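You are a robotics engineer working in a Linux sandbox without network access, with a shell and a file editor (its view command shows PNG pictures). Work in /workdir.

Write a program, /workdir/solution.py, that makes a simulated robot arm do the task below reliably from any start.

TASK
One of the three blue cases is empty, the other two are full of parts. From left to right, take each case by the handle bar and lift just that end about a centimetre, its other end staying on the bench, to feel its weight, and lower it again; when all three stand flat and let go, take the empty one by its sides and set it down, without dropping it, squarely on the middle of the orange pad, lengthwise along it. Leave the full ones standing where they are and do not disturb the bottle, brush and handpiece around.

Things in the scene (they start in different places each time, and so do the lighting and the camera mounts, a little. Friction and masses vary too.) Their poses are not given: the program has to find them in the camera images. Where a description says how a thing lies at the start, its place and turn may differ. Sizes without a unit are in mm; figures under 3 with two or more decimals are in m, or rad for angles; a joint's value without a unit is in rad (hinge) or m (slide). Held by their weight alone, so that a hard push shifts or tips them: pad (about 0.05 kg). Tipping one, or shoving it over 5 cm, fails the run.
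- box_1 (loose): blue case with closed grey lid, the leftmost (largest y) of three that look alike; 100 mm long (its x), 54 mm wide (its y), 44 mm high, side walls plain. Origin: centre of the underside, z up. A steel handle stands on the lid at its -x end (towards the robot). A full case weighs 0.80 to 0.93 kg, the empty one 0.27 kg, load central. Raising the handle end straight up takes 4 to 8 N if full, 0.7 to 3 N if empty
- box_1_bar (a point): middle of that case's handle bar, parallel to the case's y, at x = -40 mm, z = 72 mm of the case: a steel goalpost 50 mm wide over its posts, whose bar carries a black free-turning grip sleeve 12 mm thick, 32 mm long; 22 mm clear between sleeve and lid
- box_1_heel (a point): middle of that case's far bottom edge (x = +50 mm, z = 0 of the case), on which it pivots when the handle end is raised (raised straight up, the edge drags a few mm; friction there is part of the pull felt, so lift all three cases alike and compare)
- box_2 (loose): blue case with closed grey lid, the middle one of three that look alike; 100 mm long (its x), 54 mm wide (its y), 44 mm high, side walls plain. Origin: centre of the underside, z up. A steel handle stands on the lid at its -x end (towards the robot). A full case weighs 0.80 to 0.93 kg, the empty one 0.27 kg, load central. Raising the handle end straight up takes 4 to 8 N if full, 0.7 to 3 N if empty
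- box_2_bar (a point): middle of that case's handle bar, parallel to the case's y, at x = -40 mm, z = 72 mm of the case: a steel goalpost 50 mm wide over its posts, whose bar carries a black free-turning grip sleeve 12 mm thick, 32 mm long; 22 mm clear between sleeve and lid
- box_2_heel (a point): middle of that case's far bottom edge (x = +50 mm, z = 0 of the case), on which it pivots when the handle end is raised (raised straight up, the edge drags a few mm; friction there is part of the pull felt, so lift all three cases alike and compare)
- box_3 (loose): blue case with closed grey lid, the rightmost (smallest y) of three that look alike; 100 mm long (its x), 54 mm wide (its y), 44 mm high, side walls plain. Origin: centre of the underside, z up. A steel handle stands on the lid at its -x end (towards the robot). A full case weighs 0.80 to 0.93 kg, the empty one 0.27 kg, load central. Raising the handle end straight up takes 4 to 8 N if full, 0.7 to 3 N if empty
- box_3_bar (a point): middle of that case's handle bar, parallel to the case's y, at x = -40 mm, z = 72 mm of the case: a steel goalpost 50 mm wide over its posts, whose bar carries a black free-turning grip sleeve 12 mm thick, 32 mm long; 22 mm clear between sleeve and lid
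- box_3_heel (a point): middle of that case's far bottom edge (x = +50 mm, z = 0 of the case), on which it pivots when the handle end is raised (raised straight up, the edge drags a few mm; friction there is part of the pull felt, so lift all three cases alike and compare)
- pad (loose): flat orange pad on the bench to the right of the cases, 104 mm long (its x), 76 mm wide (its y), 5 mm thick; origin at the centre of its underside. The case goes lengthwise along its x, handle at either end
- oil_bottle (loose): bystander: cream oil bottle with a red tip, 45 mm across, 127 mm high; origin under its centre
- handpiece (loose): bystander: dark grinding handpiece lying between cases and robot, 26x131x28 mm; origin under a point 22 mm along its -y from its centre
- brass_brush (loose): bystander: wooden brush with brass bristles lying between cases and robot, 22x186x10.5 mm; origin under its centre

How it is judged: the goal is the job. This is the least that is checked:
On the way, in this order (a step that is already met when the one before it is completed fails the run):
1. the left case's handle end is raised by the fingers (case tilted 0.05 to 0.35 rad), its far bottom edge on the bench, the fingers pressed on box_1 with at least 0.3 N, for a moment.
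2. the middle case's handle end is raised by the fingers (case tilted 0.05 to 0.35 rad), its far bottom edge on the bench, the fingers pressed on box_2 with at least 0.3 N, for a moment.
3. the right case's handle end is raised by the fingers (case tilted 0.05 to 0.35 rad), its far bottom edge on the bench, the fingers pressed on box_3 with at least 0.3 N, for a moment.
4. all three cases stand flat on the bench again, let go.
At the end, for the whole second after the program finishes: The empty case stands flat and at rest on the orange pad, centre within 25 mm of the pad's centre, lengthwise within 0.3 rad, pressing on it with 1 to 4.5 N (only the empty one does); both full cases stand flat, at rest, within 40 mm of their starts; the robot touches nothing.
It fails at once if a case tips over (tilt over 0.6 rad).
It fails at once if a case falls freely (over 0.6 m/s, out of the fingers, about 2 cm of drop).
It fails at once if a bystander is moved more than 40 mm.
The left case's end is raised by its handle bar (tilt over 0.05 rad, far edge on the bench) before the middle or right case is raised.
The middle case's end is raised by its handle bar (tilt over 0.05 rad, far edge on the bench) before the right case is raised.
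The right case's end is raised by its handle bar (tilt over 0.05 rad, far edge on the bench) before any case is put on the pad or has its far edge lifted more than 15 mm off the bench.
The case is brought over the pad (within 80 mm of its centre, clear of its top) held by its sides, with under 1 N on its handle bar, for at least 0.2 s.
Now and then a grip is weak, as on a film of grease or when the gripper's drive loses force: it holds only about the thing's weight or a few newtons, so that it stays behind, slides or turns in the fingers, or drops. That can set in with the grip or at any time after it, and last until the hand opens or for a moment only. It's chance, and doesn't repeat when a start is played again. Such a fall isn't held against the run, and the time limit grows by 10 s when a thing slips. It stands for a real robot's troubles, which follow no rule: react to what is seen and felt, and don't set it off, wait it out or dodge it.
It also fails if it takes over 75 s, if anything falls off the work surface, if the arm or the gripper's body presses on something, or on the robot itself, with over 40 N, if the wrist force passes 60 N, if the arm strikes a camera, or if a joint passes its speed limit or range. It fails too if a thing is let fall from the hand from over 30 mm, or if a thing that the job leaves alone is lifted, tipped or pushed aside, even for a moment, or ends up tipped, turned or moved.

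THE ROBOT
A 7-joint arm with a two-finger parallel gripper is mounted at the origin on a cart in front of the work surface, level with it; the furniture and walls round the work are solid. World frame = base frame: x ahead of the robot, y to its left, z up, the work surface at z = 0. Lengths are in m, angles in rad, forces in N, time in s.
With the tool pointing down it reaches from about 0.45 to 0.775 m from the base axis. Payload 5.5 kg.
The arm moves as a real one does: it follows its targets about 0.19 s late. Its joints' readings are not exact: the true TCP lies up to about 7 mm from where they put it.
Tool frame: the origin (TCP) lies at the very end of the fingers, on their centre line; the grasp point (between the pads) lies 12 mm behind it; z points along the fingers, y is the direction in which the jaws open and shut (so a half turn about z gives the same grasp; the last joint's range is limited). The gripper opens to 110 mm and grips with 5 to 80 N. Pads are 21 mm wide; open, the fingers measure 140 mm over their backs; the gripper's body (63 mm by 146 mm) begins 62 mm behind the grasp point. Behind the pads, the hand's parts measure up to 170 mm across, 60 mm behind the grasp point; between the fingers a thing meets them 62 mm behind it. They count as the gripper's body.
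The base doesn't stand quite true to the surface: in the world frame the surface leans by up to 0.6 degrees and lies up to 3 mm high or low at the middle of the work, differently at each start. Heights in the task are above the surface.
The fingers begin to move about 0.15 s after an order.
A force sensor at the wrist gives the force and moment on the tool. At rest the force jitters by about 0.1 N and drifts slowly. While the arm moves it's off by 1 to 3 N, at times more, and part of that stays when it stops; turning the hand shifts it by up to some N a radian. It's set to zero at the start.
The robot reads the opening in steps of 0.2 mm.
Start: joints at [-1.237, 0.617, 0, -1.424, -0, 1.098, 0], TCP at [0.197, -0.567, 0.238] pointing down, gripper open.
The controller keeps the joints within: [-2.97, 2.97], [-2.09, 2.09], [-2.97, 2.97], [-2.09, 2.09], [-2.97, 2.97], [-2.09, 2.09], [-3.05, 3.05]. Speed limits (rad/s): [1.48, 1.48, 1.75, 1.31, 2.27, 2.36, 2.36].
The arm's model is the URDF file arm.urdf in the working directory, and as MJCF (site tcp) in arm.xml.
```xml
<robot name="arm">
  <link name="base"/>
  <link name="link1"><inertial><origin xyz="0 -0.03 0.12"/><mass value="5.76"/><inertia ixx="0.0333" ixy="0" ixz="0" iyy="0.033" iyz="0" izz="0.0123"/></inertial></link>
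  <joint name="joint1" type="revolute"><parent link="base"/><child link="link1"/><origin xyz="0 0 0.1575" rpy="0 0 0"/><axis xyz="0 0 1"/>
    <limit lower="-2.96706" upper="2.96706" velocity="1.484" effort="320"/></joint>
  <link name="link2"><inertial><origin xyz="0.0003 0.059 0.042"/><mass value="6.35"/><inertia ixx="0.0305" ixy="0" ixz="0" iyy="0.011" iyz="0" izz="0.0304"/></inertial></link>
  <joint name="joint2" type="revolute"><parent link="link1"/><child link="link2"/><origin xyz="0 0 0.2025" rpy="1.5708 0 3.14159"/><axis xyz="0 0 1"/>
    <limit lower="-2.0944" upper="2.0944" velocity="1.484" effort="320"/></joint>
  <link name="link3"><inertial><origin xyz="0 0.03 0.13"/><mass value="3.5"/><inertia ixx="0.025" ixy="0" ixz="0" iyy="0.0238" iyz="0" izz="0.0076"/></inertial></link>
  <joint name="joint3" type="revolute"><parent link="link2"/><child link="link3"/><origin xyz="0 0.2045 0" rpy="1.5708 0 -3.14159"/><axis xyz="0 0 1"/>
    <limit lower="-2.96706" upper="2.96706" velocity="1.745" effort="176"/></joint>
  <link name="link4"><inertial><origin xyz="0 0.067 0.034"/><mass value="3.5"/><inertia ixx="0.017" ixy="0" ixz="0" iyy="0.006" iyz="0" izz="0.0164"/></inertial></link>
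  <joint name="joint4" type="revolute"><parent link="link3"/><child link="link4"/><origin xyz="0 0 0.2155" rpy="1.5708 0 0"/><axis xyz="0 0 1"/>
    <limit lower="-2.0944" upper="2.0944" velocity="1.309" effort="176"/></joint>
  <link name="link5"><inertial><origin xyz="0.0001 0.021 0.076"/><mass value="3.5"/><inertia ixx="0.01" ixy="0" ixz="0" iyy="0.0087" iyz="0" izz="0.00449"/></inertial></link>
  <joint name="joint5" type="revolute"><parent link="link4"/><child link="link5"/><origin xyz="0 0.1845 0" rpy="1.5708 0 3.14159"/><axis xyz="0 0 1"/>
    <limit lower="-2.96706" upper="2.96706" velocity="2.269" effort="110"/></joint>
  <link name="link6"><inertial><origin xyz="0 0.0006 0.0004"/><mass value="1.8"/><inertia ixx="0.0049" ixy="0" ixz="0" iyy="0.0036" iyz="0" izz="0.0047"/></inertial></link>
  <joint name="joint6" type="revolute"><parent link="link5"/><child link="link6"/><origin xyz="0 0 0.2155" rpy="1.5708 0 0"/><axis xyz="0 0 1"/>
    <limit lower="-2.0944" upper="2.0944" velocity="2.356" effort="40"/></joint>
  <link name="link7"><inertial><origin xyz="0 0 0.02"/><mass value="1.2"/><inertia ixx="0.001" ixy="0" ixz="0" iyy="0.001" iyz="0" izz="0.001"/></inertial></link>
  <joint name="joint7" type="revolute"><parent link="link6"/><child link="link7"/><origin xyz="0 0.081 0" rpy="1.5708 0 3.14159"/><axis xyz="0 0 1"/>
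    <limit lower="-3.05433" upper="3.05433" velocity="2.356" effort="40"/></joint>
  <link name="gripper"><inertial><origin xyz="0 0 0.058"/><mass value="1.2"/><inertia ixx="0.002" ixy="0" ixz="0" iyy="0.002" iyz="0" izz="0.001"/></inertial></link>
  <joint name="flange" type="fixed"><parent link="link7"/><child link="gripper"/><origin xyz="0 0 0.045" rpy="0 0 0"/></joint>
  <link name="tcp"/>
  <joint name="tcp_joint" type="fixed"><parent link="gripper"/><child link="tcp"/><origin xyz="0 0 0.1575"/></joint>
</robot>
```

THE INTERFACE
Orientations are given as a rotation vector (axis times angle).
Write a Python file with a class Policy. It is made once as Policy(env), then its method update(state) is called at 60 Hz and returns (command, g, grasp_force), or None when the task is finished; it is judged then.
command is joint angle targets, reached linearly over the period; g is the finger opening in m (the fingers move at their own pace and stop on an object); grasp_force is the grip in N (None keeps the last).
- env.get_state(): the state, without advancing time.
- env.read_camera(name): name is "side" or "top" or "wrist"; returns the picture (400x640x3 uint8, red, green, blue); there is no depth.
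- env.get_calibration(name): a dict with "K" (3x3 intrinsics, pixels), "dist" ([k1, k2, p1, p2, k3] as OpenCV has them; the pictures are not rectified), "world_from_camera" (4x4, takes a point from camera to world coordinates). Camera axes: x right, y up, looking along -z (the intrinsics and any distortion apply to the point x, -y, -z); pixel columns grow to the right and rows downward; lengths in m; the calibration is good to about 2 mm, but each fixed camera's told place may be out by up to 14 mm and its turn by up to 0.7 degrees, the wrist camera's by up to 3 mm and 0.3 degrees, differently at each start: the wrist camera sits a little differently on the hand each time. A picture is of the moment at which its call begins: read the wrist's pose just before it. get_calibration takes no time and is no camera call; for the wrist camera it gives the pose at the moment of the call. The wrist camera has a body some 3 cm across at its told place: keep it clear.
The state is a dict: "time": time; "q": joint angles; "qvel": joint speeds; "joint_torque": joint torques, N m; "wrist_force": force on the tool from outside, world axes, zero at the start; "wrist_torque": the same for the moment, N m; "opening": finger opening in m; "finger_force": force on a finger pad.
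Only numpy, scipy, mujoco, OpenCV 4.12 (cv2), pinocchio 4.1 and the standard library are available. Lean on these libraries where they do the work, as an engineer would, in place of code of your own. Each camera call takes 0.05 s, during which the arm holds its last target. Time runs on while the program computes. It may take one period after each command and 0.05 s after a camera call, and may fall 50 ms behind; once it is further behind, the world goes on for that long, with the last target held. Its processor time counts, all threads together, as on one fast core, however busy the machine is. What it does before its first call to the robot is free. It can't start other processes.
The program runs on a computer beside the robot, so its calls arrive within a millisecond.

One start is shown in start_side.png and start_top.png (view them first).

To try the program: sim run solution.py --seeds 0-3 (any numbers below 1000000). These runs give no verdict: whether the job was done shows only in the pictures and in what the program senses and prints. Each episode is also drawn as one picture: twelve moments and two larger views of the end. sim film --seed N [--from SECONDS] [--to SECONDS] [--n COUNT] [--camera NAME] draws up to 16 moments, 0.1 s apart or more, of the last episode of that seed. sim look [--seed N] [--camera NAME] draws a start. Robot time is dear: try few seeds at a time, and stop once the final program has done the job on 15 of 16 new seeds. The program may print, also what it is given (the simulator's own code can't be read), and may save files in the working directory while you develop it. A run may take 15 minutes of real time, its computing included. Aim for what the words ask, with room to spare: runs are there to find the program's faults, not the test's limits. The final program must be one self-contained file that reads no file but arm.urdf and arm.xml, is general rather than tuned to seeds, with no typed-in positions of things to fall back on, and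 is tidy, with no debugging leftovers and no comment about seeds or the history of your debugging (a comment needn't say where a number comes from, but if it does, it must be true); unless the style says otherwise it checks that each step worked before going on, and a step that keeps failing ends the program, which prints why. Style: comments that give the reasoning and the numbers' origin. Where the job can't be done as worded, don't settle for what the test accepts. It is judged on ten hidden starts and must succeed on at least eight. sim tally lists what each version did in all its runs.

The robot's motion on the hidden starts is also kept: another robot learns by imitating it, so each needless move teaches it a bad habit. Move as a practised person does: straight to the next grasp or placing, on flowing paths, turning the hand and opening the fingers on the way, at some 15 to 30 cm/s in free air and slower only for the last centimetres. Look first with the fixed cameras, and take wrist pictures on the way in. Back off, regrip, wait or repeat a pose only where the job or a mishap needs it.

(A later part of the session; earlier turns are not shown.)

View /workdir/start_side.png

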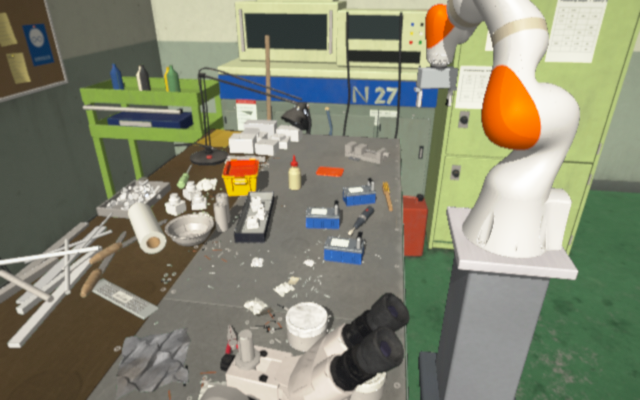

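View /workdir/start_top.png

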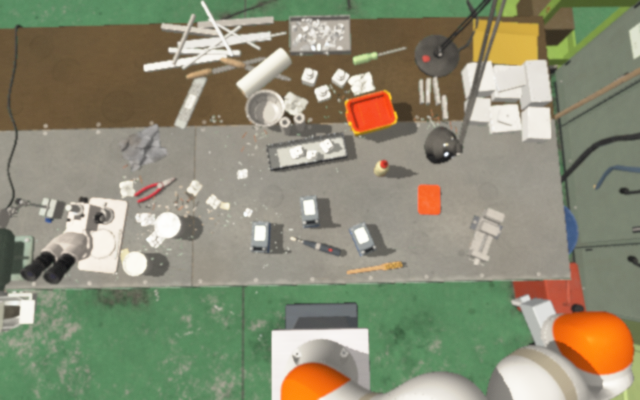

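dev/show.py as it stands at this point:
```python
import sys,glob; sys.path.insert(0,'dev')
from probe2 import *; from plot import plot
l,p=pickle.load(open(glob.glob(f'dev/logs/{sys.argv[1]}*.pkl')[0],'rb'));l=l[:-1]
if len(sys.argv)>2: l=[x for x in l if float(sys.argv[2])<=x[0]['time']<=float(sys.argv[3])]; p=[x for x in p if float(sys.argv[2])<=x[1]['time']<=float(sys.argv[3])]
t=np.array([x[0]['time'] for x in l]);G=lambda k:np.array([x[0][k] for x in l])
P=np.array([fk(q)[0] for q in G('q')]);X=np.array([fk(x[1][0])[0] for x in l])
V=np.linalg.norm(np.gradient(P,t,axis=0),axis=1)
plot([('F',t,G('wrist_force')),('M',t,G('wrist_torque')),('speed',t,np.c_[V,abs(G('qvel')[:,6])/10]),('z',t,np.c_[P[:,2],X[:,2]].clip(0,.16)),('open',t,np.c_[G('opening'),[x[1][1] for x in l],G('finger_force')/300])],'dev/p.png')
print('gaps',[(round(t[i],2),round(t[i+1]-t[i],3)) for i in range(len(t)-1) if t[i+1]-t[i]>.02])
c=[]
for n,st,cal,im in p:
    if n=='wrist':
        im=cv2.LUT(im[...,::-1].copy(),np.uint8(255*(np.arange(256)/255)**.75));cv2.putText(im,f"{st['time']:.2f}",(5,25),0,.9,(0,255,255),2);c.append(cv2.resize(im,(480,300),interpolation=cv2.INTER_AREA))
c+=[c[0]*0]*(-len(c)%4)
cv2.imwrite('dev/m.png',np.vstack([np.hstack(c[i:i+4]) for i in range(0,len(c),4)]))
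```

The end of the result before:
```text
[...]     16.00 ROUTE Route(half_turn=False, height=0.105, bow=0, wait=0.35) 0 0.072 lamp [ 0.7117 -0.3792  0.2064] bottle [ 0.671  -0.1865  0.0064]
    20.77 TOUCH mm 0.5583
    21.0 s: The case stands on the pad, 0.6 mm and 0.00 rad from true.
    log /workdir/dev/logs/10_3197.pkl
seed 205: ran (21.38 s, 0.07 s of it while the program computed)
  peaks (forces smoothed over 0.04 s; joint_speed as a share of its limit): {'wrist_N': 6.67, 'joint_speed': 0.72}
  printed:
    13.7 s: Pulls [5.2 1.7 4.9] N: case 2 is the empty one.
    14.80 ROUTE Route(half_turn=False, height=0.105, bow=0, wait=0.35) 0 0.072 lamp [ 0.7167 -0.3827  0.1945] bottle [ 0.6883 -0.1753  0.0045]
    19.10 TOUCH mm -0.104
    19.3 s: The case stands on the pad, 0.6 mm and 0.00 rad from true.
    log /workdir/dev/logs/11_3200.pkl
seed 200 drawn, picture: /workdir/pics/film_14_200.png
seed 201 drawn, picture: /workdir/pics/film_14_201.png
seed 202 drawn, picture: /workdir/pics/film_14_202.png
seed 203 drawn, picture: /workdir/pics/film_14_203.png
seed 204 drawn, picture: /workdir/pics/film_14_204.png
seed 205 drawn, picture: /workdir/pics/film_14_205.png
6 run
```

```bash
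cd /workdir; cat dev/logs/9_*.txt; for n in 6 7 8 10 11; do echo; grep -hE "pad_|lam " dev/logs/${n}_*.txt; grep -h case dev/logs/${n}_*.txt | awk '{print}' | grep -vE "\] (1.00|0.9[0-9])"; done; python3 dev/show.py 9_ 10 30
```

View /workdir/dev/m.png

View /workdir/dev/p.png

```text
1.91 <lam [-0.0011  0.001   0.0025 -0.      0.     -0.    ] 1.00 d [-1.09  1.    2.5  -0.    0.   -0.  ]
1.91 pad_ [ 0.6237 -0.2573  0.      0.2802  0.      0.    ] 0.00 d [0. 0. 0. 0. 0. 0.]
1.91 pad_ [ 0.6347 -0.2414  0.0085  0.2898  0.0014 -0.0004] 1.00 d [-3.26 -1.38  8.47  0.    0.   -0.  ]
4.14 case [ 0.4488  0.3486  0.0042  0.0403 -0.0036  0.0124] 0.97 d [-3.21  0.66 -4.26  0.04 -0.    0.01]
6.03 case [0.4506 0.347  0.0097 0.0429 0.0984 0.0041] 1.00 d [ 1.48 -1.71 -0.39  0.   -0.02  0.  ]
6.03 TILT 0.102
6.88 case [ 0.4496  0.3469  0.0045  0.0462 -0.0076  0.0068] 1.00 d [ 0.85 -1.78  0.26  0.01 -0.   -0.01]
8.36 case [ 0.6231  0.0532 -0.0009 -0.1795  0.0012  0.    ] 0.29 d [ 3.3  -1.4  -5.16  0.02  0.    0.  ]
8.36 case [ 0.6231  0.0532 -0.001  -0.1838  0.0006 -0.0002] 0.33 d [-0.69  2.09 -5.17  0.02  0.   -0.  ]
8.96 case [ 0.6209  0.0528  0.0073 -0.1993 -0.004   0.0061] 1.00 d [ 1.09 -1.84  3.05  0.   -0.    0.01]
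10.88 case [ 0.6226  0.0526  0.0119 -0.1975  0.0987  0.0031] 1.00 d [ 1.41 -0.16 -1.18  0.   -0.02  0.  ]
10.88 TILT 0.0976
11.72 case [ 0.6217  0.0528  0.0066 -0.1944 -0.008   0.0053] 1.00 d [ 0.83 -0.04 -0.64  0.   -0.   -0.  ]
12.53 case [ 0.5022 -0.0289  0.0123  0.0935  0.0014 -0.0008] 0.76 d [-1.7  -3.68  4.99 -0.01  0.   -0.  ]
12.53 case [ 0.5021 -0.0289  0.0122  0.0938  0.0022 -0.0012] 0.81 d [ 1.74 -0.18  4.92 -0.01  0.   -0.  ]
14.21 case [ 0.5035 -0.0258  0.0107  0.0939  0.1029 -0.0011] 1.00 d [ 1.    3.09 -7.32  0.   -0.01 -0.  ]
14.21 TILT 0.0646
14.91 case [ 0.5044 -0.0258  0.0055  0.096  -0.0018  0.    ] 1.00 d [ 2.29  3.1  -6.68  0.   -0.    0.  ]
14.91 The handle of case 3 did not come up with the fingers: gripping again.
16.59 case [ 0.5061 -0.0252  0.0105  0.098   0.1012 -0.0014] 1.00 d [ 1.36  0.55 -0.85  0.   -0.02 -0.  ]
16.59 TILT 0.1013
17.44 case [ 0.5051 -0.0254  0.0053  0.0996 -0.0065 -0.0001] 1.00 d [ 0.66  0.39 -0.25  0.   -0.   -0.  ]
17.44 Pulls [5.2 5.1 1.7] N: case 3 is the empty one.
18.62 case [ 0.5058 -0.0244  0.0044  0.112  -0.0073  0.0001] 1.00 d [ 0.68  1.01 -0.88  0.01 -0.    0.  ]
18.89 ROUTE Route(half_turn=False, height=0.045, bow=0, wait=0.35) 0 0.072 lamp [ 0.7137 -0.3933  0.2022] bottle [ 0.7341 -0.2094  0.0122]
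20.01 case [-0.0003  0.0001 -0.0172 -0.011  -0.0181  0.0005] 1.00 d [-0.41  0.06 -0.32 -0.01 -0.01  0.  ]
20.68 case [-0.0003  0.0001 -0.0174 -0.0113 -0.0187  0.0012] 1.00 d [ 0.01  0.02 -0.13 -0.   -0.    0.  ]
20.68 pad_ [ 0.6346 -0.2436  0.0059  0.2869 -0.0008 -0.0005] 0.87 d [-0.06 -2.2  -2.59 -0.   -0.   -0.  ]
21.07 case [-0.0003  0.0001 -0.0173 -0.0114 -0.0179  0.0017] 1.00 d [-0.02  0.03  0.02 -0.    0.    0.  ]
22.06 TOUCH mm 0.5242
22.27 case [ 0.635  -0.2433  0.0116  0.2861 -0.0129  0.0002] 1.00 d [ 0.38  0.3   0.74 -0.   -0.01  0.  ]
22.27 The case stands on the pad, 0.9 mm and 0.01 rad from true.

1.76 <lam [ 0.0001  0.001   0.002   0.     -0.      0.    ] 1.00 d [ 0.14  1.04  1.98  0.   -0.    0.  ]
1.76 pad_ [ 0.4364 -0.2757 -0.0024  0.0825  0.     -0.0002] 0.44 d [ 4.04  0.33 -2.38 -0.    0.   -0.  ]
1.76 pad_ [ 0.4373 -0.2864 -0.0022  0.0839 -0.0001  0.0001] 1.00 d [ 0.13  0.52 -2.19 -0.   -0.    0.  ]
18.18 pad_ [ 0.4358 -0.2885 -0.0049  0.0777 -0.0008  0.0011] 0.97 d [-1.47 -2.13 -2.72 -0.01 -0.    0.  ]
4.03 case [ 0.5568  0.3008  0.0032 -0.064  -0.0023  0.0007] 0.49 d [-6.1  -5.85  5.38  0.04 -0.    0.  ]
14.18 Pulls [5.4 2.3 5.1] N: case 2 is the empty one.
19.32 The case stands on the pad, 3.1 mm and 0.01 rad from true.

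1.49 <lam [ 0.0019  0.0016  0.0021 -0.     -0.     -0.    ] 1.00 d [ 1.88  1.64  2.11 -0.   -0.   -0.  ]
1.49 pad_ [ 0.5795 -0.3152 -0.001  -0.2593 -0.0003 -0.0002] 1.00 d [-4.89  6.13 -1.01  0.   -0.   -0.  ]
20.52 pad_ [ 0.578  -0.3142  0.0001 -0.26   -0.0002  0.    ] 1.00 d [-1.5   0.95  1.15 -0.   -0.    0.  ]
14.57 Pulls [1.9 4.9 5.5] N: case 1 is the empty one.
21.99 The case stands on the pad, 1.0 mm and 0.00 rad from true.

1.35 <lam [ 0.0005 -0.0001  0.0041 -0.     -0.     -0.    ] 1.00 d [ 0.54 -0.08  4.07 -0.   -0.   -0.  ]
1.35 pad_ [ 0.5247 -0.3333  0.     -0.0315  0.      0.    ] 0.00 d [0. 0. 0. 0. 0. 0.]
1.35 pad_ [ 0.5316 -0.3539  0.0071 -0.1069 -0.0012 -0.0004] 1.00 d [-1.93 -1.18  7.08 -0.   -0.   -0.  ]
19.63 pad_ [ 0.5279 -0.3544  0.0085 -0.1215  0.0003 -0.0011] 1.00 d [-3.72 -0.46  1.47 -0.01  0.   -0.  ]
8.07 case [ 0.5116  0.1057  0.0053  0.1387 -0.0012  0.0011] 0.81 d [-2.64 -3.52  0.62 -0.06 -0.    0.  ]
8.07 case [ 0.5117  0.1048  0.0054  0.1334 -0.0008  0.0007] 0.81 d [ 0.98 -1.01  0.69  0.03 -0.    0.  ]
11.50 case [ 0.5749 -0.0607  0.0077 -0.0866 -0.0001  0.0006] 0.81 d [ 0.36  1.51  2.4   0.01 -0.    0.  ]
11.50 case [ 0.5749 -0.0607  0.0077 -0.0872 -0.      0.0008] 0.81 d [ 0.85 -0.97  2.42  0.01 -0.    0.  ]
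14.05 Pulls [1.9 5.3 4.9] N: case 1 is the empty one.
15.83 case [ 0.5091  0.3567  0.0045  0.3767 -0.0023  0.0003] 0.75 d [ 0.57  1.7   0.08 -0.   -0.    0.  ]
15.83 case [ 0.509   0.3567  0.0045  0.3771 -0.0014  0.0021] 0.75 d [-0.49 -0.76  0.05 -0.   -0.    0.  ]
21.35 The case stands on the pad, 1.4 mm and 0.01 rad from true.

1.25 <lam [-0.      0.001   0.0023 -0.      0.     -0.    ] 1.00 d [-0.01  1.03  2.28 -0.    0.   -0.  ]
1.25 pad_ [ 0.4661 -0.3776  0.0033  0.4004 -0.0005  0.0003] 0.44 d [-1.24 -0.52  3.26  0.01 -0.    0.  ]
1.25 pad_ [ 0.4617 -0.3681  0.0041  0.3987  0.0008  0.    ] 1.00 d [-0.54 -0.57  4.07  0.    0.    0.  ]
19.45 pad_ [ 0.46   -0.3675  0.0036  0.3963 -0.0001  0.0001] 1.00 d [-1.66  0.6  -0.51 -0.   -0.    0.  ]
4.02 case [ 0.6194  0.3016  0.0086 -0.3496 -0.0024  0.0086] 0.48 d [ 7.    2.6   4.57  0.05 -0.    0.01]
7.68 case [ 0.4808  0.1839  0.0062  0.1891 -0.0005 -0.0002] 0.50 d [-1.18  2.84 -1.64 -0.01 -0.   -0.  ]
14.07 Pulls [1.9 4.8 5.2] N: case 1 is the empty one.
20.98 The case stands on the pad, 0.6 mm and 0.00 rad from true.

1.35 <lam [-0.0026  0.0019  0.      0.      0.      0.    ] 1.00 d [-2.57  1.9   0.    0.    0.    0.  ]
1.35 pad_ [ 0.4469 -0.3525  0.0028  0.5944 -0.0007 -0.0002] 1.00 d [ 1.67 -1.05  2.8  -0.   -0.   -0.  ]
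17.65 pad_ [ 0.4469 -0.3525  0.0028  0.5944  0.      0.    ] 0.00 d [0. 0. 0. 0. 0. 0.]
13.70 Pulls [5.2 1.7 4.9] N: case 2 is the empty one.
19.32 The case stands on the pad, 0.6 mm and 0.00 rad from true.
gaps [(np.float64(10.88), np.float64(0.067)), (np.float64(11.72), np.float64(0.067)), (np.float64(12.52), np.float64(0.067)), (np.float64(14.21), np.float64(0.067)), (np.float64(14.91), np.float64(0.067)), (np.float64(16.59), np.float64(0.067)), (np.float64(17.44), np.float64(0.067)), (np.float64(18.62), np.float64(0.067)), (np.float64(20.01), np.float64(0.067)), (np.float64(20.68), np.float64(0.067)), (np.float64(21.08), np.float64(0.067)), (np.float64(22.28), np.float64(0.067))]
```

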